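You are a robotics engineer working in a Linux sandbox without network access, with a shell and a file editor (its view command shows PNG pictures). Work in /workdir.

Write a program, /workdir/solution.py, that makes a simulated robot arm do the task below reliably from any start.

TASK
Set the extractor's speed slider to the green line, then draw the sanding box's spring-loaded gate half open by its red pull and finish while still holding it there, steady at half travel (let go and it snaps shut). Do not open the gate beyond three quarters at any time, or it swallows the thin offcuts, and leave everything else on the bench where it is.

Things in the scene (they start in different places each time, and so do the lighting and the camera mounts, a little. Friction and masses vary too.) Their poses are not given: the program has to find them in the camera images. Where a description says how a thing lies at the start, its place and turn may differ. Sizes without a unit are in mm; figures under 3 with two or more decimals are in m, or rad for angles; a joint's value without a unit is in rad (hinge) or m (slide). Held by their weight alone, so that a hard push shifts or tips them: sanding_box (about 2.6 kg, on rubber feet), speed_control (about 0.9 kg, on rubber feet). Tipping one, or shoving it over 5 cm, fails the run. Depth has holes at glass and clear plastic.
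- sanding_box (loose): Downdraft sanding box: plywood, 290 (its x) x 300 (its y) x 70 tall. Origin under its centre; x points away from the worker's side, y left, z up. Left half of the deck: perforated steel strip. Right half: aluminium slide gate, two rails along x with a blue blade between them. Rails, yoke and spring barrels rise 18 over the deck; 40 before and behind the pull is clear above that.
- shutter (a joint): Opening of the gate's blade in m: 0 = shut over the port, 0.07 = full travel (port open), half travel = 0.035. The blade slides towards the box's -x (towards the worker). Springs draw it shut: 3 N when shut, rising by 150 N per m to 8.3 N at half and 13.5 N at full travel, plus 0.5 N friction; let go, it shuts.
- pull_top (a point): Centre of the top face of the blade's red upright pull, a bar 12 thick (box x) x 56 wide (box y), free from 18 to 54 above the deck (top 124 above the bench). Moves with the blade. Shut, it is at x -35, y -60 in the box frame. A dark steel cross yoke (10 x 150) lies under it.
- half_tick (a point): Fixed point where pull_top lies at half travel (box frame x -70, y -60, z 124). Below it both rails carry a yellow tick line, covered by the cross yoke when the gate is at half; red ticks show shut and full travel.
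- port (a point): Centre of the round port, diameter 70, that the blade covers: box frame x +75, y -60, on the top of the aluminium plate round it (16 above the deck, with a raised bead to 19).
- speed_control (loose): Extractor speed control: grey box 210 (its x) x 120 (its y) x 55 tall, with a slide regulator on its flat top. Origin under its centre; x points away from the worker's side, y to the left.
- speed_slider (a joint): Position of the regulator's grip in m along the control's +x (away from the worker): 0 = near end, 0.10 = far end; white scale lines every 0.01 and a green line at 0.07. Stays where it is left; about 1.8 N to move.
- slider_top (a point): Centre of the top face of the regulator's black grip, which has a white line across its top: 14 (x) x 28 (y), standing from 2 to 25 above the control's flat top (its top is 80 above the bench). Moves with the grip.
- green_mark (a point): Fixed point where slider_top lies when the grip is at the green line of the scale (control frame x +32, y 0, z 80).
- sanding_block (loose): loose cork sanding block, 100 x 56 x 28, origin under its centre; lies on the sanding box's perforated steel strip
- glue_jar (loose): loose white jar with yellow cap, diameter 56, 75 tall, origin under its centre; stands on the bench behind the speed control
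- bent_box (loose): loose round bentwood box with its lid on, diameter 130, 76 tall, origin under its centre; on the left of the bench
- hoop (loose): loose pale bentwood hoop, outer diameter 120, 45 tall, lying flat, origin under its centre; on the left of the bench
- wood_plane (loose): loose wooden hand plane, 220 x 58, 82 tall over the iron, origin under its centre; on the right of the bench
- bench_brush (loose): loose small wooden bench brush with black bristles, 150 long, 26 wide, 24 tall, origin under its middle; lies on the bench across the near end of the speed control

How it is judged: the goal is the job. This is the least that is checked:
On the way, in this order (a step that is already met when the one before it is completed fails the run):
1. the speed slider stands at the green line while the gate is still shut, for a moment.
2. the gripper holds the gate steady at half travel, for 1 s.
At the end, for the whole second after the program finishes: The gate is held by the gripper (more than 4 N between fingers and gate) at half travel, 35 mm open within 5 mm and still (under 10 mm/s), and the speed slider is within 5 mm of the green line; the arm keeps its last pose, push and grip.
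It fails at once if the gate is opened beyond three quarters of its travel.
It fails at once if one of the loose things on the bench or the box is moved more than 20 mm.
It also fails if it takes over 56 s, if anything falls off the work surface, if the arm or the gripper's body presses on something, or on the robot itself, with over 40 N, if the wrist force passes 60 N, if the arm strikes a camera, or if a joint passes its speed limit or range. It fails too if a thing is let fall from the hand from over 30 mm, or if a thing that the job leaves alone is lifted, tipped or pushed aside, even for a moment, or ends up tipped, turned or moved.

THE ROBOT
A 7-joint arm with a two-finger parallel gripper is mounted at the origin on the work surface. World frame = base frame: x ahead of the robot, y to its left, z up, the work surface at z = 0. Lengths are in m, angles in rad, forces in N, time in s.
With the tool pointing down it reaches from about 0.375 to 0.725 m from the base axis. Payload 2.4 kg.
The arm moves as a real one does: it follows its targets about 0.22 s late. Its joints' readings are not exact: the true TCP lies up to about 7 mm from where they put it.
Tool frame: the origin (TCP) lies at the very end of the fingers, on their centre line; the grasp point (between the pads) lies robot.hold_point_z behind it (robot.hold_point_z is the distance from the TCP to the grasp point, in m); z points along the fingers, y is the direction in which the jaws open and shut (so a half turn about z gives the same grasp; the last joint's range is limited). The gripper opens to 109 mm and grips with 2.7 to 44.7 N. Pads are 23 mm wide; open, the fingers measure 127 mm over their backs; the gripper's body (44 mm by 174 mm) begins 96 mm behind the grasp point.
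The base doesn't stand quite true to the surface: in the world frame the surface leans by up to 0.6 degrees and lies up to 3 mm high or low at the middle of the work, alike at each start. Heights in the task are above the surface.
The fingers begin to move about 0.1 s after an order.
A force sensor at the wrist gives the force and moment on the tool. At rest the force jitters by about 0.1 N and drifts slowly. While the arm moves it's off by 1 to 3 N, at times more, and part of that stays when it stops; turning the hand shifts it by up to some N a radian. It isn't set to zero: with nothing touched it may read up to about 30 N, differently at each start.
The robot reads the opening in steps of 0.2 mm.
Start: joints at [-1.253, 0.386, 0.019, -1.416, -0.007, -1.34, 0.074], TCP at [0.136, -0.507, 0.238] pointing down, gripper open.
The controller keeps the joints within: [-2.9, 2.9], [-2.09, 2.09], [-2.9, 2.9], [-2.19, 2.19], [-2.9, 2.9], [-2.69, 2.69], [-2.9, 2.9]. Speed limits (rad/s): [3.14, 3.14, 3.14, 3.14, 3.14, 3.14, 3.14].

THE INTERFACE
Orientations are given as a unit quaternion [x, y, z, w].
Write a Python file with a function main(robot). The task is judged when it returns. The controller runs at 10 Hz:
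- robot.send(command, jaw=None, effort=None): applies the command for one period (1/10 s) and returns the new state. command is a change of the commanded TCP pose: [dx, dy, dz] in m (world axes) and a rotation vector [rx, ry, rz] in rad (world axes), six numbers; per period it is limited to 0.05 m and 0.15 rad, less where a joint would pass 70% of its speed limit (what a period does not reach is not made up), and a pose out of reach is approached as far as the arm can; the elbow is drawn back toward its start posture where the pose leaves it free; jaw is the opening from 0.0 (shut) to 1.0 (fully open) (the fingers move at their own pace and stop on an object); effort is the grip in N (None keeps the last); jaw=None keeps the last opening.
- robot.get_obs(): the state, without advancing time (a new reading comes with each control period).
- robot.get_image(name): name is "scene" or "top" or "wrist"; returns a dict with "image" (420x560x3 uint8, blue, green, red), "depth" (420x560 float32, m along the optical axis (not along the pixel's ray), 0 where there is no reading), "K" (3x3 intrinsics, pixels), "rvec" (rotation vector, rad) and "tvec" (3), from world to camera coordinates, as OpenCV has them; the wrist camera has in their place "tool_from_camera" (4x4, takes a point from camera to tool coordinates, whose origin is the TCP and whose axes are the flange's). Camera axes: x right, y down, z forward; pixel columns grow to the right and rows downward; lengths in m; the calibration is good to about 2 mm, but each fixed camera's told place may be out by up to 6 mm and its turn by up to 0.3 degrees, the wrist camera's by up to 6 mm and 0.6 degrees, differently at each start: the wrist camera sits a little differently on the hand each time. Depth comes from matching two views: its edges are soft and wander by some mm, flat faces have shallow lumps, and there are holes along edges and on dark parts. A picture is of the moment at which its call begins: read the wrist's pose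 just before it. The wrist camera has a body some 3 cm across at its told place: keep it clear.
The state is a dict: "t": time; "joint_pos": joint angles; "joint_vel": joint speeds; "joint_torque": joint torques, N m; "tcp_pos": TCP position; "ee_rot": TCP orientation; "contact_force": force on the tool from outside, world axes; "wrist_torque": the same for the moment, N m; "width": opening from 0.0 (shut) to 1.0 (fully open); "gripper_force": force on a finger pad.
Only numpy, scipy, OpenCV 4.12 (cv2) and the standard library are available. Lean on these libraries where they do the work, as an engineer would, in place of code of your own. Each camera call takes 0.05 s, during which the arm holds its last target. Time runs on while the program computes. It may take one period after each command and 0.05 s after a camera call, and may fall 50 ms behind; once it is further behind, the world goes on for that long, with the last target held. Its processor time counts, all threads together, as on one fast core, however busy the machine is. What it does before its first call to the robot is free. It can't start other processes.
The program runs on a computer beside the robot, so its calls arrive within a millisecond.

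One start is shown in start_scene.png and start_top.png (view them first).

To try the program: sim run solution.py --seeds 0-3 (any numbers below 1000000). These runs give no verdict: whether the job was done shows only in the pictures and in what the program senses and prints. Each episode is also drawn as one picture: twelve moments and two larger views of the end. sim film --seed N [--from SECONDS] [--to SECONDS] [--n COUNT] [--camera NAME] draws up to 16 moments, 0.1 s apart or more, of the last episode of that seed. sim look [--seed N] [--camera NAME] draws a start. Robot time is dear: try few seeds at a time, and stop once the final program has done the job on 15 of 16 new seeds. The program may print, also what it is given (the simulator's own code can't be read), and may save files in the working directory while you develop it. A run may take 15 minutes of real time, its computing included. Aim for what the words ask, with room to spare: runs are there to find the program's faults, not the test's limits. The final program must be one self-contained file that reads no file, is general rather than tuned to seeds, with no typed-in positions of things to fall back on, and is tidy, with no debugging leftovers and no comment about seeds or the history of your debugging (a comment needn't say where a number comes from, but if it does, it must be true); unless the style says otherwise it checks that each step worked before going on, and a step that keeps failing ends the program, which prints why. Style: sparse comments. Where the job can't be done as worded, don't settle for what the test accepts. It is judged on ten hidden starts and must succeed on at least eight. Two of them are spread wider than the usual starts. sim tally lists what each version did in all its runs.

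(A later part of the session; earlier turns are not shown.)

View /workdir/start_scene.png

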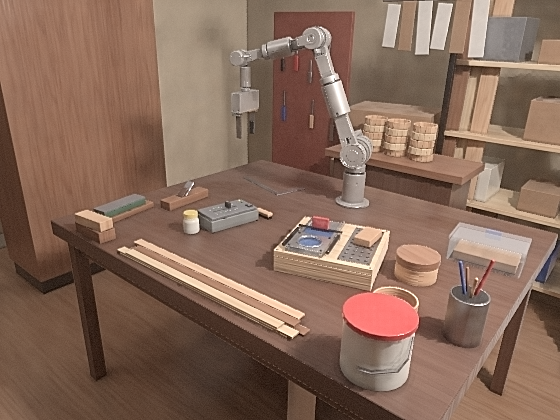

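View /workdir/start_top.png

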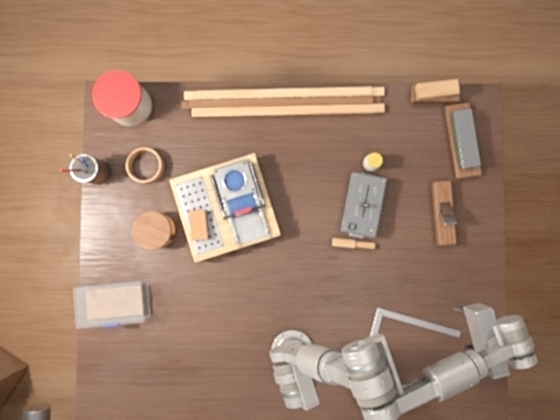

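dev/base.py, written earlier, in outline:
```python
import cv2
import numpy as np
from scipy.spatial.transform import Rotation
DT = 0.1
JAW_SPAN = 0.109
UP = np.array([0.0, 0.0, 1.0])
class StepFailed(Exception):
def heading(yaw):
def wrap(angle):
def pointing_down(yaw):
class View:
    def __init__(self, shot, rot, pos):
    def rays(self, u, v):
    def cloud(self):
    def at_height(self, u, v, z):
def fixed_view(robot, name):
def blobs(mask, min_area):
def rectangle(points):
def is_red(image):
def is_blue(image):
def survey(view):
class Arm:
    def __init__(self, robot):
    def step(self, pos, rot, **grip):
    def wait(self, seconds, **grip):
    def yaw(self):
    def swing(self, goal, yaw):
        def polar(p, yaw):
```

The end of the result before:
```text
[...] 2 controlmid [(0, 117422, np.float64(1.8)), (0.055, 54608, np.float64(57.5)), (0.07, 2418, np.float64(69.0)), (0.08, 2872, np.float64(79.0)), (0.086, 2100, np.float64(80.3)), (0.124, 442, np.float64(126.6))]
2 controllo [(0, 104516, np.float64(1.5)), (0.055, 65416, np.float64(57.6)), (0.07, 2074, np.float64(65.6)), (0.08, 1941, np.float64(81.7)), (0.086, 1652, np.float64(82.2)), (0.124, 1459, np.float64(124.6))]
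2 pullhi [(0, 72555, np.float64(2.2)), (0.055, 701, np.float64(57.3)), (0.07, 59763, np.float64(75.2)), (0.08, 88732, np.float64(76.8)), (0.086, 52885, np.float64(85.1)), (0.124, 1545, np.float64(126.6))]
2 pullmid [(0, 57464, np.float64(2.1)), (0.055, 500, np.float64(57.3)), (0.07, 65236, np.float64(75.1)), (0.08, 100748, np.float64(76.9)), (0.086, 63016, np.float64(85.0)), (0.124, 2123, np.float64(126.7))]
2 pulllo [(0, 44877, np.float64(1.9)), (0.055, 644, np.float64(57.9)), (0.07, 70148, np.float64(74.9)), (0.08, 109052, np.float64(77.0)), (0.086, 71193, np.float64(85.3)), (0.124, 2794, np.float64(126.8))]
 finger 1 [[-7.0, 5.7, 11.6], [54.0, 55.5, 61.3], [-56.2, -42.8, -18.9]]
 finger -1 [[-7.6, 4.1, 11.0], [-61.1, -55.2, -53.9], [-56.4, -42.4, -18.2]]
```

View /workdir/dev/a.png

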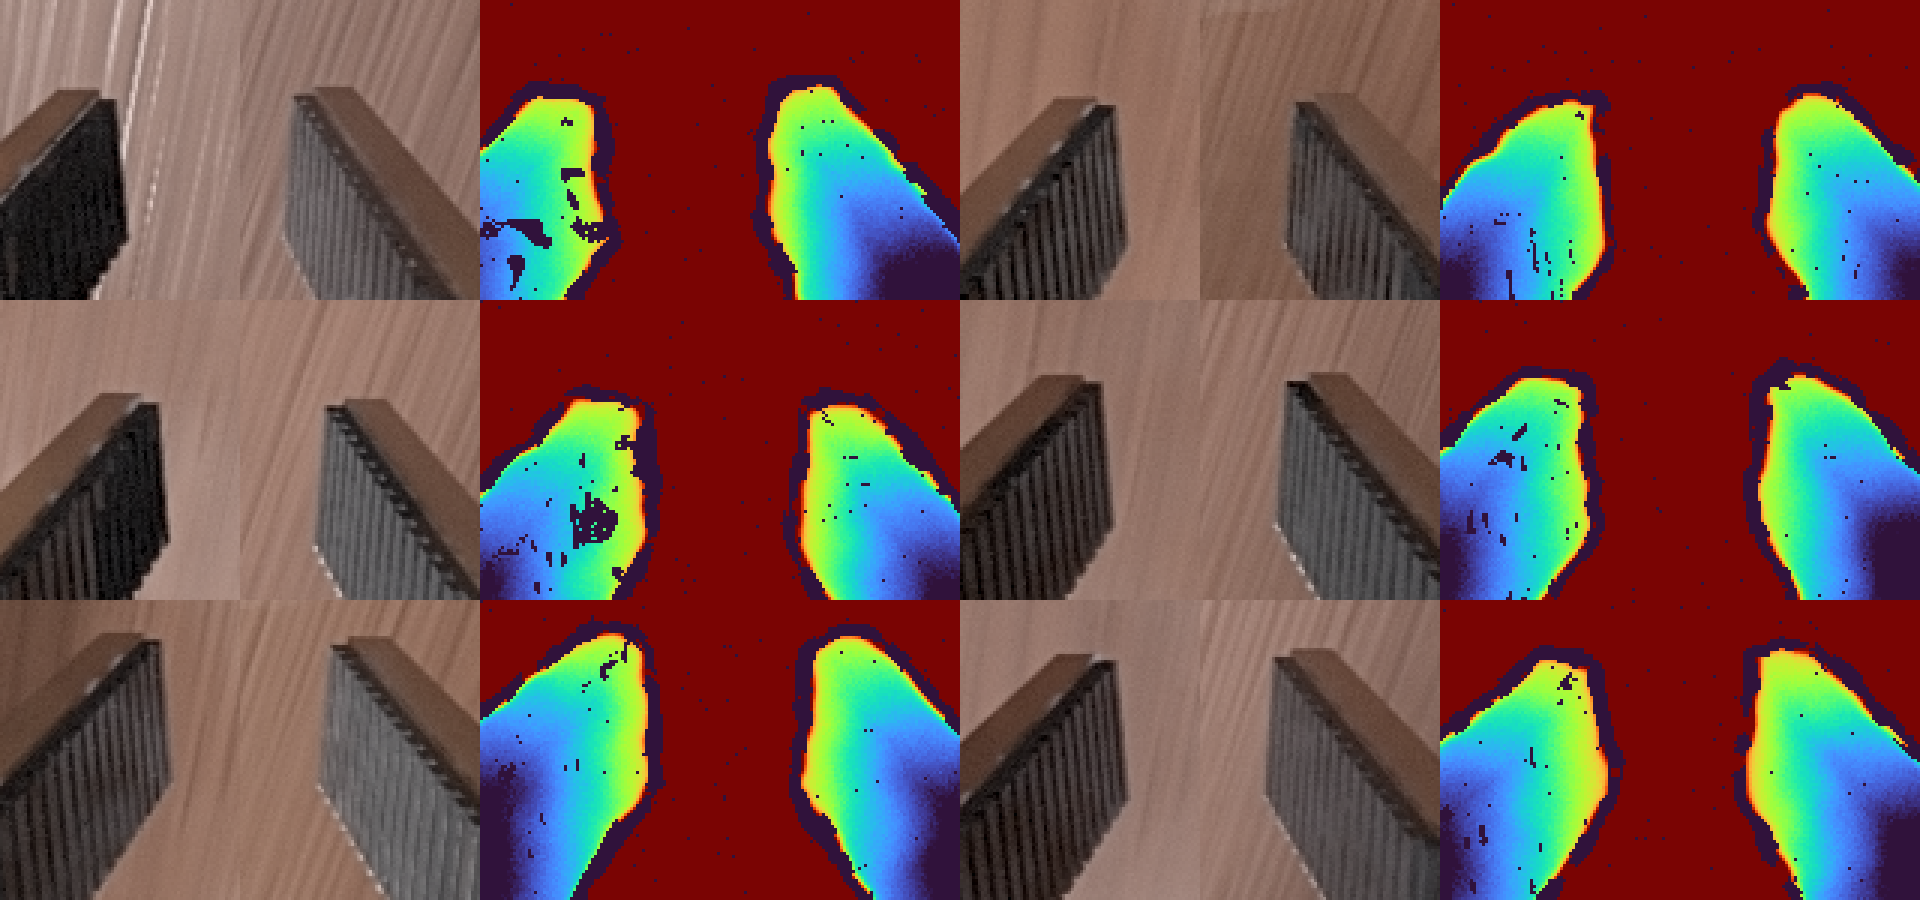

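```bash
cd /workdir; cat > dev/t3.py <<'E'
from base import *
import pickle,glob
S=[pickle.load(open(f,'rb'))['wrist'] for f in sorted(glob.glob('dev/start_*.pkl'))]+[pickle.load(open(f,'rb'))[1][0][2] for f in sorted(glob.glob('dev/e1_*.pkl'))]
for sh in S:
    T=sh['tool_from_camera'];V=View(sh,T[:3,:3],T[:3,3]);c=V.cloud()
    m=(c[...,2]>.215)&(c[...,2]<.26);p=c[m]
    for _ in range(3):
        A=np.c_[p[:,:2],np.ones(len(p))];k=np.linalg.lstsq(A,p[:,2],rcond=None)[0];p=p[np.abs(A@k-p[:,2])<.004]
    near=(c[...,2]>-.06)&(c[...,2]<.015)
    er=cv2.erode(cv2.medianBlur(near.astype('u1'),5),np.ones((7,7)))>0
    p=c[er&near]
    dy=np.mean([np.percentile(p[p[:,1]*s>0,1]*s,30)*s for s in(1,-1)])
    dz=np.mean([np.percentile(p[p[:,1]*s>0,2],98) for s in(1,-1)])
    dx=np.percentile(p[:,0],90)
    # colour
    im=sh['image'].astype(float);pad=((im[...,2]-im[...,0])<16)&(im.max(2)<140)
    pad&=cv2.dilate(er.astype('u1'),np.ones((19,19)))>0
    pad=cv2.morphologyEx(pad.astype('u1'),cv2.MORPH_OPEN,np.ones((3,3)))>0
    L=pad[:,:280];R=pad[:,280:]
    t=max(np.argmax(L.any(1)),np.argmax(R.any(1)))
    rows=np.arange(t+5,t+35)
    l=279-np.argmax(L[rows,::-1],1)+.5;r=280+np.argmax(R[rows],1)-.5
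    zc=sh['K'][0,0]*.109/np.mean(r-l)
    P=V.pos+V.rays(np.mean(r+l)/2,t+19.5)*zc
    print('bench',(k*1e3).round(1),'depth',np.round(np.array([dx,dy,dz])*1e3,1),round((k[2]-dz)*1e3,1),'col',(P*1e3).round(1),round((k[2]-P[2])*1e3,1))
E
python3 dev/t3.py
```

```text
bench [ -4.    2.8 232.7] depth [  7.5  -4.3 -10.2] 242.9 col [-3.2 -4.3 -4.1] 236.7
bench [ -4.5   8.9 230.9] depth [  6.8   1.9 -11.8] 242.7 col [-3.2  1.3 -6.2] 237.1
bench [ -6.7  -4.2 231.9] depth [  5.9   0.6 -10. ] 241.9 col [-4.9  0.8 -2.4] 234.3
bench [ -3.5   5.1 227.4] depth [ 10.8   0.1 -13.2] 240.6 col [-0.4 -0.4 -6.3] 233.7
bench [ -6.5  -0.3 232.5] depth [14.6  1.5 -9. ] 241.5 col [ 3.5  1.2 -1.5] 234.0
bench [ -3.4   2.5 236.1] depth [11.2  0.2 -7.2] 243.3 col [ 0.5 -0.3  0. ] 236.1
bench [ -6.7  -4.2 231.9] depth [  6.    0.6 -10.5] 242.4 col [-5.   0.8 -2.3] 234.2
bench [ -3.5   5.  227.4] depth [ 10.7   0.1 -13. ] 240.5 col [-0.5 -0.4 -6.2] 233.6
bench [ -3.4   2.5 236.1] depth [11.3  0.1 -6.8] 243.0 col [ 0.5 -0.3  0.1] 236.0
```

```bash
cd /workdir; cat > solution.py <<'E'
"""Set the speed slider to the green line, then hold the sanding box's gate half open."""
from collections import namedtuple

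import cv2
import numpy as np
from scipy.ndimage import map_coordinates
from scipy.spatial.transform import Rotation

DT = 0.1
UP = np.array([0.0, 0.0, 1.0])
JAW_SPAN = 0.109
PAD_WIDTH = 0.023
TIP_INSET = 0.010  # how far short of the fingertips their trimmed depth image ends
HOVER_Z = 0.20
APPROACH_JAW = 0.040 / JAW_SPAN
TRIES = 3

CONTROL_SIZE = (0.210, 0.120)
CONTROL_TOP = 0.055
GRIP_RISE = 0.025
GRIP_THICKNESS = 0.014
GREEN_X = 0.032
GREEN_SPACING = 0.048

PULL_TOP = 0.124
PULL_RISE = 0.036  # above the rails
PULL_THICKNESS = 0.012
PULL_WIDTH = 0.056
PULL_TO_PORT = 0.110
PORT_DIAMETER = 0.070
RAIL_SPACING = 0.108
FULL_TRAVEL = 0.070
HALF_TRAVEL = FULL_TRAVEL / 2


class StepFailed(Exception):
    pass


def require(condition, complaint):
    if not condition:
        raise StepFailed(complaint)


def retry(name, step, recover=None):
    for _ in range(TRIES):
        try:
            return step()
        except StepFailed as error:
            print(f"{name}: {error}")
            if recover:
                recover()
    raise StepFailed(f"{name} failed {TRIES} times")


# Geometry

def heading(yaw):
    return np.array([np.cos(yaw), np.sin(yaw), 0.0])


def bearing(vector):
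    return np.arctan2(vector[1], vector[0])


def wrap(angle):
    return (angle + np.pi) % (2 * np.pi) - np.pi


def pointing_down(yaw):
    return Rotation.from_euler("xz", [np.pi, yaw])


def ease(steps):
    return (1 - np.cos(np.pi * np.arange(1, steps + 1) / steps)) / 2


class Track(namedtuple("Track", "origin yaw")):
    """A level frame whose x is the direction of a slide."""

    def point(self, x, y=0.0, z=0.0):
        axes = np.array([heading(self.yaw), heading(self.yaw + np.pi / 2), UP])
        return self.origin + np.stack(np.broadcast_arrays(x, y, z), -1) @ axes

    def local(self, point):
        return Rotation.from_euler("z", -self.yaw).apply(point - self.origin)

    def hand_yaw(self):
        """Jaws along the slide, whichever way round twists the wrist less."""
        return self.yaw - np.copysign(np.pi / 2, wrap(self.yaw - bearing(self.origin)))


# Vision

Blob = namedtuple("Blob", "centre length width yaw mask")


class View:
    """A picture together with its camera's pose."""

    def __init__(self, shot, rot, pos):
        self.image, self.depth, self.K = shot["image"], shot["depth"], shot["K"]
        self.rot, self.pos = rot, pos

    def rays(self, u, v):
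        return np.stack([u, v, np.ones_like(u)], -1) @ (self.rot @ np.linalg.inv(self.K)).T

    def cloud(self):
        v, u = np.indices(self.depth.shape, float)
        return self.pos + self.rays(u, v) * np.where(self.depth > 0, self.depth, np.nan)[..., None]

    def sample(self, channel, points):
        u, v, w = np.moveaxis((points - self.pos) @ self.rot @ self.K.T, -1, 0)
        return map_coordinates(channel, [v / w, u / w], order=1, mode="nearest")

    def redness(self):
        """Positive for red, negative for green, near zero for grey, whatever the brightness."""
        _, g, r = cv2.split(self.image.astype(np.float32))
        return (r - g) / (r + g + 20)

    def blueness(self):
        b, _, r = cv2.split(self.image.astype(np.float32))
        return (b - r) / (b + r + 20)

    def blobs(self, mask, z, min_pixels):
        """The mask's patches, measured as if they lay at height z."""
        _, labels, stats, _ = cv2.connectedComponentsWithStats(mask.astype(np.uint8))
        found = []
        for label in 1 + np.flatnonzero(stats[1:, cv2.CC_STAT_AREA] >= min_pixels):
            patch = labels == label
            v, u = np.divmod(np.flatnonzero(patch), patch.shape[1])
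            rays = self.rays(u, v)
            points = self.pos + rays * (z - self.pos[2]) / rays[:, 2:]
            _, (a, b), angle = cv2.minAreaRect(np.float32(points[:, :2]))
            yaw = np.radians(angle) + (a < b) * np.pi / 2
            found.append(Blob(points.mean(0), max(a, b), min(a, b), wrap(2 * yaw) / 2, patch))
        return found


def top_view(robot):
    shot = robot.get_image("top")
    rot = Rotation.from_rotvec(np.ravel(shot["rvec"])).as_matrix().T
    return View(shot, rot, -rot @ np.ravel(shot["tvec"]))


def best(candidates, misfit, limit, complaint):
    choice = min(candidates, key=misfit, default=None)
    require(choice is not None and misfit(choice) < limit, complaint)
    return choice


def height_map(view):
    """Height above the bench within the arm's part of it, zero elsewhere."""
    x, y, z = np.moveaxis(view.cloud(), -1, 0)
    near = (x > 0.2) & (x < 0.9) & (np.abs(y) < 0.65)
    basis = np.dstack([x, y, np.ones_like(x)])
    height = z - np.median(z[near])
    for band in (0.02, 0.008):
        bench = near & (np.abs(height) < band)
        height = z - basis @ np.linalg.lstsq(basis[bench], z[bench], rcond=None)[0]
    return cv2.medianBlur(np.where(near, height, 0).astype(np.float32), 5)


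def survey(view):
    """Rough tracks from above: the slider's at the green line, the gate's at the shut pull."""
    height = height_map(view)
    raised = ((height > 0.032) & (height < 0.15)).astype(np.uint8)
    raised = cv2.morphologyEx(raised, cv2.MORPH_CLOSE, np.ones((3, 3)))
    bulky = cv2.morphologyEx(raised, cv2.MORPH_OPEN, cv2.getStructuringElement(cv2.MORPH_ELLIPSE, (23, 23))) > 0

    control = best(
        view.blobs(bulky, CONTROL_TOP, 800),
        lambda c: (abs(c.length - CONTROL_SIZE[0]) + abs(c.width - CONTROL_SIZE[1])
                   + 2 * abs(np.median(height[c.mask]) - CONTROL_TOP)),
        0.08, "no speed control in the top view")

    reds = view.blobs(bulky & (view.redness() > 0.19), PULL_TOP, 12)
    blues = view.blobs(bulky & (view.blueness() > 0.12), PULL_TOP - PULL_RISE, 100)

    def gate_misfit(pair):
        red, blue = pair
        return (abs(np.linalg.norm((blue.centre - red.centre)[:2]) - PULL_TO_PORT) + abs(red.length - PULL_WIDTH)
                + abs(blue.length - PORT_DIAMETER) + abs(blue.width - PORT_DIAMETER))

    pull, port = best([(r, b) for r in reds for b in blues], gate_misfit, 0.07, "no gate in the top view")
    return (Track(control.centre + GREEN_X * heading(control.yaw), control.yaw),
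            Track(pull.centre, bearing(port.centre - pull.centre)))


def track_between(view, mask, rough, spacing, name):
    """The track midway between two painted lines that flank the rough track's origin."""
    lines = [b.centre for b in view.blobs(mask, rough.origin[2], 8) if b.width < 0.007 and b.length < 0.025]

    def misfit(pair):
        left, right = rough.local(np.array(pair))
        return 3 * abs(left[1] - right[1] - spacing) + abs(left[0] - right[0]) + np.linalg.norm(left + right) / 2

    left, right = best([(a, b) for a in lines for b in lines], misfit, 0.06, f"cannot see both {name}")
    return Track((left + right) / 2, bearing(left - right) - np.pi / 2)


def locate_slider(view, rough):
    """The slider's track, with its origin on the control's top at the green line."""
    cloud = view.cloud()
    patch = np.linalg.norm(cloud[..., :2] - rough.origin[:2], axis=-1) < 0.035
    require(patch.sum() > 500, "no depth on the speed control")
    top = np.median(cloud[patch, 2])
    require(abs(top - CONTROL_TOP) < 0.02, "the speed control's top is not at its height")
    redness = view.redness()
    green = redness < np.median(redness[patch]) - 0.06
    return track_between(view, green, Track(np.r_[rough.origin[:2], top], rough.yaw), GREEN_SPACING, "green lines")


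def locate_gate(view, rough):
    """The gate's track, with its origin on the level of the rails at the full-travel ticks."""
    redness = view.redness()
    pull = best(view.blobs(redness > 0.24, PULL_TOP, 200),
                lambda b: np.linalg.norm(b.centre - rough.origin) + abs(b.width - PULL_THICKNESS),
                0.04, "cannot see the red pull")
    heights = view.cloud()[pull.mask, 2]
    require(np.isfinite(heights).sum() > 100, "no depth on the pull")
    top = np.nanpercentile(heights, 80)
    require(abs(top - PULL_TOP) < 0.02, "the pull's top is not at its height")
    ticks = np.r_[pull.centre[:2], top - PULL_RISE] - FULL_TRAVEL * heading(rough.yaw)
    return track_between(view, redness > 0.14, Track(ticks, rough.yaw), RAIL_SPACING, "red ticks")


def find_stripe(view, channel, track, x_range, y_range, z, width, contrast, name):
    """Where along the track a crosswise stripe of the given width stands out from both its flanks."""
    pitch = 0.00025
    flank = round((width / 2 + 0.002) / pitch)
    xs = np.arange(x_range[0] - flank * pitch, x_range[1] + flank * pitch, pitch)
    ys = np.linspace(*y_range, 11)
    profile = np.median(view.sample(channel, track.point(xs[:, None], ys, z)), axis=1)
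    score = profile[flank:-flank] - np.maximum(profile[:-2 * flank], profile[2 * flank:])
    score = cv2.blur(score[:, None], (1, round(width / pitch) | 1)).ravel()
    peak = np.argmax(score)
    require(score[peak] > contrast, f"cannot see {name}")
    window = slice(peak, peak + 2 * flank + 1)
    stripe = profile[window] > profile[peak + flank] - score[peak] / 2
    return xs[window][stripe].mean()


def camera_side(view, track):
    return np.sign(track.local(view.pos)[1])


def read_slider(view, track):
    """The grip's place along the track, and its distance past the green line in the same picture."""
    brightness = np.log(cv2.cvtColor(view.image, cv2.COLOR_BGR2GRAY).astype(np.float32) + 10)
    grip = find_stripe(view, brightness, track, (-0.078, 0.038), (-0.009, 0.009), GRIP_RISE,
                       0.002, 0.25, "the grip's white line")
    row = camera_side(view, track) * GREEN_SPACING / 2
    green = find_stripe(view, -view.redness(), track, (-0.012, 0.012), (row - 0.003, row + 0.003), 0.0,
                        0.003, 0.03, "the green line")
    return grip, grip - green


def read_gate(view, track):
    """The pull's place along the track, and the gate's opening by the full-travel tick in the same picture."""
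    redness, side = view.redness(), camera_side(view, track)
    pull = find_stripe(view, redness, track, (0.0, FULL_TRAVEL + 0.012), (side * 0.012, side * 0.024), PULL_RISE,
                       PULL_THICKNESS, 0.08, "the red pull")
    row = side * RAIL_SPACING / 2
    tick = find_stripe(view, redness, track, (-0.012, 0.012), (row - 0.003, row + 0.003), 0.0,
                       0.002, 0.05, "the full-travel tick")
    return pull, FULL_TRAVEL - (pull - tick)


def mount_error(shot):
    """Where the wrist camera, by its told mount, sees the TCP of the open fingers."""
    mount = shot["tool_from_camera"]
    cloud = View(shot, mount[:3, :3], mount[:3, 3]).cloud()
    near = (cloud[..., 2] > -0.06) & (cloud[..., 2] < 0.015)
    trimmed = cv2.erode(cv2.medianBlur(near.astype(np.uint8), 5), np.ones((7, 7))) > 0
    points = cloud[near & trimmed]
    pads = []
    for side in (1, -1):
        finger = points[side * points[:, 1] > 0]
        require(len(finger) > 300, "the wrist camera does not see both fingers")
        pads.append([np.percentile(finger[:, 0], 90) - PAD_WIDTH / 2,
                     side * np.percentile(side * finger[:, 1], 30),
                     np.percentile(finger[:, 2], 98) + TIP_INSET])
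    error = np.mean(pads, axis=0)
    require(np.abs(error).max() < 0.012, "the fingers are not where the wrist camera should see them")
    return error


# Motion

class Arm:
    """Every move starts from the measured pose and ends at rest."""

    def __init__(self, robot):
        self.robot = robot
        self.mount_error = np.zeros(3)

    @property
    def obs(self):
        return self.robot.get_obs()

    @property
    def pos(self):
        return np.array(self.obs["tcp_pos"])

    @property
    def rot(self):
        return Rotation.from_quat(self.obs["ee_rot"])

    @property
    def gap(self):
        return self.obs["width"] * JAW_SPAN

    def calibrate(self):
        self.jaws(1.0)
        self.mount_error = np.median([mount_error(self.robot.get_image("wrist")) for _ in range(3)], axis=0)

    def look(self):
        self.wait(DT)
        pos, rot = self.pos, self.rot.as_matrix()
        shot = self.robot.get_image("wrist")
        mount = shot["tool_from_camera"]
        return View(shot, rot @ mount[:3, :3], pos + rot @ (mount[:3, 3] - self.mount_error))

    def wait(self, seconds, **grip):
        for _ in range(round(seconds / DT)):
            self.robot.send(np.zeros(6), **grip)

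    def jaws(self, jaw, effort=None):
        self.wait(0.3, jaw=jaw, effort=effort)
        for _ in range(20):
            before = self.gap
            self.wait(DT)
            if abs(self.gap - before) < 0.0003:
                return

    def follow(self, poses, max_force=15.0):
        pos, rot = self.pos, self.rot
        resting_force = np.array(self.obs["contact_force"])

        def send(command):
            push = np.linalg.norm(self.robot.send(command)["contact_force"] - resting_force)
            require(push < max_force, f"the hand met {push:.0f} N")

        for next_pos, next_rot in poses:
            send(np.r_[next_pos - pos, (next_rot * rot.inv()).as_rotvec()])
            pos, rot = next_pos, next_rot
        for period in range(12):
            send(np.zeros(6))
            if period >= 3 and np.abs(self.obs["joint_vel"]).max() < 0.006:
                return

    def line(self, goal, speed, yaw=None, **guard):
        start, rot = self.pos, self.rot
        turn = np.zeros(3) if yaw is None else (pointing_down(yaw) * rot.inv()).as_rotvec()
        steps = int(max(np.linalg.norm(goal - start) / speed / DT, np.linalg.norm(turn) / 0.06)) + 2
        self.follow([(start + s * (goal - start), Rotation.from_rotvec(s * turn) * rot) for s in ease(steps)], **guard)

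    def hover(self, point, yaw):
        """Swing round the base to stand above the point."""
        def polar(pos, hand_yaw):
            azimuth = bearing(pos)
            return np.array([np.hypot(*pos[:2]), azimuth, pos[2], azimuth + wrap(hand_yaw - azimuth)])

        goal = np.r_[point[:2], HOVER_Z]
        start, end = polar(self.pos, bearing(self.rot.apply([1, 0, 0]))), polar(goal, yaw)
        steps = int(np.max(np.abs(end - start) / [0.015, 0.045, 0.015, 0.08])) + 2
        path = start + np.outer(ease(steps), end - start)
        self.follow([(r * heading(azimuth) + z * UP, pointing_down(hand)) for r, azimuth, z, hand in path], 25.0)
        require(np.linalg.norm(self.pos - goal) < 0.03, "cannot reach the viewpoint")

    def slide(self, track, distance, speed, **guard):
        self.line(self.pos + distance * heading(track.yaw), speed, **guard)

    def withdraw(self):
        if self.gap < 0.03:
            self.jaws(APPROACH_JAW)
        self.line(np.r_[self.pos[:2], HOVER_Z], 0.12, max_force=np.inf)
        self.jaws(1.0)


# The job

def grasp(arm, track, yaw, read, place, top, depth, thickness, effort, lead):
    """Lower the fingers round an upright tab and shut them `lead` along the track from it, the way it is free to go."""
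    arm.wait(DT, jaw=APPROACH_JAW)
    arm.line(track.point(place, z=top + 0.015), 0.10, yaw)
    place, _ = read(arm.look(), track)
    goal = track.point(place + lead, z=top - depth)
    arm.line(np.r_[goal[:2], arm.pos[2]], 0.03, yaw)
    arm.line(goal, 0.035, yaw, max_force=8.0)
    require(np.linalg.norm(arm.pos - goal) < 0.004, "cannot reach the grasp")
    arm.jaws(0.0, effort)
    require(abs(arm.gap - thickness) < 0.004, f"the fingers shut to {arm.gap * 1000:.1f} mm")


def servo(arm, track, distance_left, speed, max_force):
    """Move along the track until the camera sees nothing left to go."""
    for _ in range(4):
        left = distance_left()
        if abs(left) < 0.0008:
            return
        arm.slide(track, left, speed, max_force=max_force)
    left = distance_left()
    require(abs(left) < 0.002, f"still {left * 1000:.1f} mm off the mark")


def set_slider(arm, rough):
    yaw = rough.hand_yaw()
    arm.hover(rough.point(-0.015), yaw)
    view = arm.look()
    track = locate_slider(view, rough)
    place, offset = read_slider(view, track)
    if abs(offset) > 0.002:
        grasp(arm, track, yaw + wrap(track.yaw - rough.yaw), read_slider, place, top=GRIP_RISE, depth=0.015,
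              thickness=GRIP_THICKNESS, effort=8.0, lead=-np.sign(offset) * 0.001)
        servo(arm, track, lambda: -read_slider(arm.look(), track)[1], speed=0.03, max_force=10.0)
        arm.withdraw()
        _, offset = read_slider(arm.look(), track)
    require(abs(offset) < 0.0025, f"the grip stands {offset * 1000:.1f} mm from the green line")
    print(f"Slider set: {offset * 1000:+.1f} mm from the green line.")


def hold_gate(arm, rough):
    yaw = rough.hand_yaw()
    arm.hover(rough.point(-HALF_TRAVEL), yaw)
    view = arm.look()
    track = locate_gate(view, rough)
    place, at_rest = read_gate(view, track)
    require(abs(at_rest) < 0.004, f"the shut gate reads {at_rest * 1000:.1f} mm open")
    grasp(arm, track, yaw + wrap(track.yaw - rough.yaw), read_gate, place, top=PULL_RISE, depth=0.024,
          thickness=PULL_THICKNESS, effort=25.0, lead=-0.0015)
    shut = arm.pos

    def past_half():
        _, opening = read_gate(arm.look(), track)
        drawn = (shut - arm.pos) @ heading(track.yaw)
        require(abs(opening - drawn) < 0.008, "the gate does not follow the hand")
        return opening - HALF_TRAVEL

    try:
        servo(arm, track, past_half, speed=0.02, max_force=18.0)
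        arm.wait(1.5)
        offset = past_half()
        require(abs(offset) < 0.0025 and abs(arm.gap - PULL_THICKNESS) < 0.004, "the gate did not stay at half travel")
    except StepFailed:
        arm.line(shut, 0.02, max_force=np.inf)  # ease it shut so that it cannot snap
        raise
    print(f"Gate held {(HALF_TRAVEL + offset) * 1000:.1f} mm open.")


def main(robot):
    arm = Arm(robot)
    try:
        slider, gate = retry("Survey", lambda: survey(top_view(robot)))
        retry("Calibrating the wrist camera", arm.calibrate)
        retry("Setting the slider", lambda: set_slider(arm, slider), arm.withdraw)
        retry("Opening the gate", lambda: hold_gate(arm, gate), arm.withdraw)
    except StepFailed as error:
        print(f"Stopped: {error}.")
E
cat > dev/t4.py <<'E'
import sys;sys.path.insert(0,'/workdir')
from solution import *
import pickle,glob,time
class R:
    def get_image(s,n): return d[n]
f3=lambda t:(t.origin.round(4),round(float(np.degrees(t.yaw)),1))
for f in sorted(glob.glob('dev/start_*.pkl')):
    d=pickle.load(open(f,'rb'));t=time.time(); a,b=survey(top_view(R())); print(f3(a),f3(b),mount_error(d['wrist']).round(4),time.time()-t)
for f in sorted(glob.glob('dev/e1_*.pkl')):
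    s,shots,log=pickle.load(open(f,'rb'));e=mount_error(shots[0][2])
    for n,o,sh in shots[2:]:
        T=sh['tool_from_camera'];Rm=Rotation.from_quat(o['ee_rot']).as_matrix()
        v=View(sh,Rm@T[:3,:3],o['tcp_pos']+Rm@(T[:3,3]-e))
        try:
            if n[0]=='c':
                if n[-2:]!='lo':
                    tr=locate_slider(v,Track(s['control'][0]+.032*heading(s['control'][1]),s['control'][1]))
                    print('   ',[(tr.local(b.centre).round(4),round(b.length,4),round(b.width,4)) for b in v.blobs(v.redness()<-.06,tr.origin[2],8)])
                print(n,f3(tr),np.round(read_slider(v,tr),4))
            else:
                if n[-2:]!='lo':
                    tr=locate_gate(v,Track(*s['pull'][:2]))
                    print('   ',[(tr.local(b.centre).round(4),round(b.length,4),round(b.width,4)) for b in v.blobs(v.redness()>.14,tr.origin[2],8) if abs(tr.local(b.centre)[0])<.01 and b.length<.03][:4])
                print(n,f3(tr),np.round(read_gate(v,tr),4))
        except StepFailed as x: print(n,'FAIL',x)
E
python3 dev/t4.py
```

```text
(array([0.5423, 0.2276, 0.055 ]), 1.0) (array([ 0.4682, -0.2279,  0.124 ]), 22.0) [-0.0041 -0.0043 -0.0002] 0.13219475746154785
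(array([ 0.5936, -0.1665,  0.055 ]), -2.5) (array([0.4649, 0.1485, 0.124 ]), 13.6) [-0.0047  0.0019 -0.0018] 0.0728905200958252
(array([0.5178, 0.091 , 0.055 ]), 20.4) (array([ 0.5155, -0.3772,  0.124 ]), 12.0) [-0.0056  0.0006 -0.    ] 0.06139492988586426
(array([0.6077, 0.1984, 0.055 ]), -6.6) (array([ 0.4516, -0.2181,  0.124 ]), 14.4) [-0.0007  0.0001 -0.0032] 0.059058189392089844
(array([0.6223, 0.1697, 0.055 ]), -28.2) (array([ 0.4338, -0.3283,  0.124 ]), 0.1) [0.0031 0.0015 0.001 ] 0.04616403579711914
(array([ 0.5252, -0.2431,  0.055 ]), -19.4) (array([0.5076, 0.1346, 0.124 ]), 10.0) [-0.0003  0.0002  0.0028] 0.05875420570373535
controlhi FAIL the speed control's top is not at its height
controlmid FAIL the speed control's top is not at its height
Traceback (most recent call last):
  File "/workdir/dev/t4.py", line 19, in <module>
    print(n,f3(tr),np.round(read_slider(v,tr),4))
               ^^
NameError: name 'tr' is not defined. Did you mean: 't'?
```

```bash
cd /workdir; cat > dev/t5.py <<'E'
import sys;sys.path.insert(0,'/workdir')
from solution import *
import pickle,glob
for f in sorted(glob.glob('dev/e1_*.pkl')):
    s,shots,log=pickle.load(open(f,'rb'));e=mount_error(shots[0][2]);print(e,s)
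    n,o,sh=shots[2]
    T=sh['tool_from_camera'];Rm=Rotation.from_quat(o['ee_rot']).as_matrix()
    v=View(sh,Rm@T[:3,:3],o['tcp_pos']+Rm@(T[:3,3]-e));c=v.cloud()
    p=np.linalg.norm(c[...,:2]-(s['control'][0]+.032*heading(s['control'][1]))[:2],axis=-1)<.035
    print(p.sum(),np.percentile(c[p,2],[5,25,50,75,95]))
E
python3 dev/t5.py
```

```text
[-0.00552985  0.00057484 -0.00049378] {'control': (array([0.48670009, 0.07510774, 0.055     ]), np.float64(0.3179093290689472), np.float64(0.01958581041484292)), 'pull': (array([ 0.51599509, -0.37696415,  0.124     ]), np.float64(0.18485620810991993), np.float64(0.03242544338197715))}
18221 [0.06125446 0.06248531 0.25102692 0.28126463 0.30056103]
[-0.00076142  0.00014276 -0.00302919] {'control': (array([0.57831395, 0.20168036, 0.055     ]), np.float64(-0.11172906195069388), np.float64(0.01133598634408707)), 'pull': (array([ 0.45220628, -0.22010444,  0.124     ]), np.float64(0.26597111060816253), np.float64(0.028243495923186306))}
19177 [0.06393772 0.06533944 0.2539758  0.28446521 0.3037321 ]
[-2.05642851e-04  8.29506919e-05  3.15468725e-03] {'control': (array([ 0.49255353, -0.23411542,  0.055     ]), np.float64(-0.34404925385348406), np.float64(0.01967362054658793)), 'pull': (array([0.5082534 , 0.13581562, 0.124     ]), np.float64(0.18458878942298415), np.float64(0.03243649546004466))}
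23013 [0.06048023 0.0630405  0.26921284 0.3025864  0.33005789]
```

```bash
cd /workdir; python3 - <<'E'
s=open('solution.py').read()
s=s.replace('''    patch = np.linalg.norm(cloud[..., :2] - rough.origin[:2], axis=-1) < 0.035
''','''    patch = np.abs(cloud - rough.origin).max(axis=-1) < 0.03
''').replace('''    require(abs(top - CONTROL_TOP) < 0.02, "the speed control's top is not at its height")
''','')
s=s.replace('abs(top - PULL_TOP) < 0.02','abs(top - PULL_TOP) < 0.03')
open('solution.py','w').write(s)
E
python3 dev/t4.py | tail -n +7
```

```text
    [(array([ 0.0002, -0.0259, -0.    ]), 0.016, 0.0049), (array([-0.1141, -0.0202, -0.    ]), 0.0094, 0.0088), (array([ 0.    ,  0.0261, -0.    ]), 0.0157, 0.0046)]
controlhi (array([0.514 , 0.0899, 0.0621]), 19.3) [-0.0452 -0.0454]
    [(array([ 0.0001, -0.0261, -0.    ]), 0.016, 0.0046), (array([-0.1143, -0.0199, -0.    ]), 0.0094, 0.0089), (array([-0.   ,  0.026,  0.   ]), 0.0151, 0.0042)]
controlmid (array([0.5145, 0.0897, 0.0618]), 19.4) [-0.0454 -0.0454]
controllo (array([0.5145, 0.0897, 0.0618]), 19.4) [-0.0451 -0.0451]
    [(array([ 0.0017, -0.0888,  0.    ]), 0.0159, 0.0012), (array([-0.    , -0.0522, -0.    ]), 0.0097, 0.0023), (array([0.    , 0.0522, 0.    ]), 0.0086, 0.0022)]
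pullhi (array([ 0.4449, -0.3945,  0.0942]), 12.5) [0.0684 0.0016]
    [(array([-0.0018, -0.0883, -0.    ]), 0.0073, 0.0005), (array([-0.    , -0.0521, -0.    ]), 0.0098, 0.0023), (array([ 0.    ,  0.0521, -0.    ]), 0.0092, 0.0026)]
pullmid (array([ 0.4451, -0.3947,  0.0941]), 12.6) [0.0683 0.0017]
pulllo (array([ 0.4451, -0.3947,  0.0941]), 12.6) [0.0684 0.0019]
    [(array([-0.0001,  0.0258, -0.    ]), 0.0167, 0.0051), (array([-0.1136, -0.0211,  0.    ]), 0.0095, 0.0082), (array([ 0.0002, -0.026 ,  0.    ]), 0.0165, 0.0045)]
controlhi (array([0.6139, 0.2058, 0.0647]), -6.7) [-0.0327 -0.0327]
    [(array([-0.    ,  0.0258, -0.    ]), 0.0166, 0.0054), (array([-0.114 , -0.0208, -0.    ]), 0.0099, 0.0086), (array([ 0.    , -0.0261, -0.    ]), 0.0161, 0.0051)]
controlmid (array([0.6146, 0.206 , 0.0644]), -6.6) [-0.0327 -0.0327]
controllo (array([0.6146, 0.206 , 0.0644]), -6.6) [-0.0325 -0.0327]
    [(array([ 0.    , -0.0523,  0.    ]), 0.0099, 0.0027), (array([-0.    ,  0.0523,  0.    ]), 0.0095, 0.0025)]
pullhi (array([ 0.3905, -0.2327,  0.0955]), 15.5) [0.0678 0.0022]
    [(array([-0.   , -0.052, -0.   ]), 0.01, 0.0023), (array([-0.   ,  0.052, -0.   ]), 0.01, 0.0027)]
pullmid (array([ 0.3905, -0.2327,  0.0953]), 15.5) [0.0675 0.0025]
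pulllo (array([ 0.3905, -0.2327,  0.0953]), 15.5) [0.0674 0.0026]
    [(array([ 0.    , -0.0262, -0.    ]), 0.0153, 0.0052), (array([-0.114 , -0.0203, -0.    ]), 0.0085, 0.0076), (array([ 0.    ,  0.0261, -0.    ]), 0.0165, 0.0055)]
controlhi (array([ 0.5382, -0.2454,  0.0613]), -18.2) [-0.0471 -0.0471]
    [(array([ 0.   , -0.026, -0.   ]), 0.0167, 0.0051), (array([-0.1141, -0.0203,  0.    ]), 0.0085, 0.0082), (array([ 0.0001,  0.0261, -0.    ]), 0.0165, 0.0053)]
controlmid (array([ 0.5378, -0.2457,  0.0611]), -18.2) [-0.047 -0.047]
controllo (array([ 0.5378, -0.2457,  0.0611]), -18.2) [-0.0472 -0.0472]
    [(array([0.    , 0.0523, 0.    ]), 0.0098, 0.002), (array([ 0.    , -0.0523,  0.    ]), 0.0093, 0.0022), (array([ 0.0012, -0.0828, -0.    ]), 0.0059, 0.0008)]
pullhi (array([0.4467, 0.1279, 0.0948]), 10.1) [0.0684 0.0016]
    [(array([0.    , 0.0522, 0.    ]), 0.0103, 0.0023), (array([ 0.    , -0.0522,  0.    ]), 0.0098, 0.0026), (array([ 0.0012, -0.0817,  0.    ]), 0.0059, 0.0007)]
pullmid (array([0.4469, 0.1285, 0.0948]), 10.1) [0.0684 0.0016]
pulllo (array([0.4469, 0.1285, 0.0948]), 10.1) [0.0683 0.0021]
```

```bash
cd /workdir; cat > dev/t5.py <<'E'
import sys;sys.path.insert(0,'/workdir')
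from solution import *
import pickle,glob
for f in sorted(glob.glob('dev/e1_*.pkl')):
  s,shots,log=pickle.load(open(f,'rb'));e=mount_error(shots[0][2])
  for n,o,sh in shots[5:7]:
    T=sh['tool_from_camera'];Rm=Rotation.from_quat(o['ee_rot']).as_matrix()
    v=View(sh,Rm@T[:3,:3],o['tcp_pos']+Rm@(T[:3,3]-e));c=v.cloud()
    tr=locate_gate(v,Track(*s['pull'][:2]))
    L=tr.local(c.reshape(-1,3)); 
    def h(x0,x1,y0,y1):
        m=(L[:,0]>x0)&(L[:,0]<x1)&(L[:,1]>y0)&(L[:,1]<y1)&(L[:,2]<.05)&(L[:,2]>-.03);return round(np.median(L[m,2])*1e3,1)
    print('rails',h(-.005,.04,.050,.055),h(-.005,.04,-.055,-.05),'deck',h(0,.04,.07,.08),h(0,.04,-.08,-.07),'pull',h(.066,.071,-.02,.02),'plate',h(.12,.135,-.02,.02))
    yel=-v.blueness();side=camera_side(v,tr)
    print('  yellow',find_stripe(v,yel,tr,(.025,.045),(side*.049,side*.055),0,.002,.03,'y'))
E
python3 dev/t5.py
```

```text
rails -7.0 -6.1 deck -18.3 -17.9 pull 35.8 plate -2.2
  yellow 0.03425000000000002
rails -7.0 -6.2 deck -18.2 -17.9 pull 35.9 plate -2.2
  yellow 0.034125000000000016
rails -7.3 -7.4 deck -18.4 -18.7 pull 35.8 plate -1.4
  yellow 0.034000000000000016
rails -7.0 -7.0 deck -18.2 -18.8 pull 35.8 plate -1.3
  yellow 0.033875000000000016
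rails -6.4 -6.7 deck -18.4 -18.4 pull 35.9 plate -2.1
  yellow 0.03425000000000002
rails -6.4 -6.7 deck -18.4 -18.7 pull 35.9 plate -2.0
  yellow 0.03425000000000002
```

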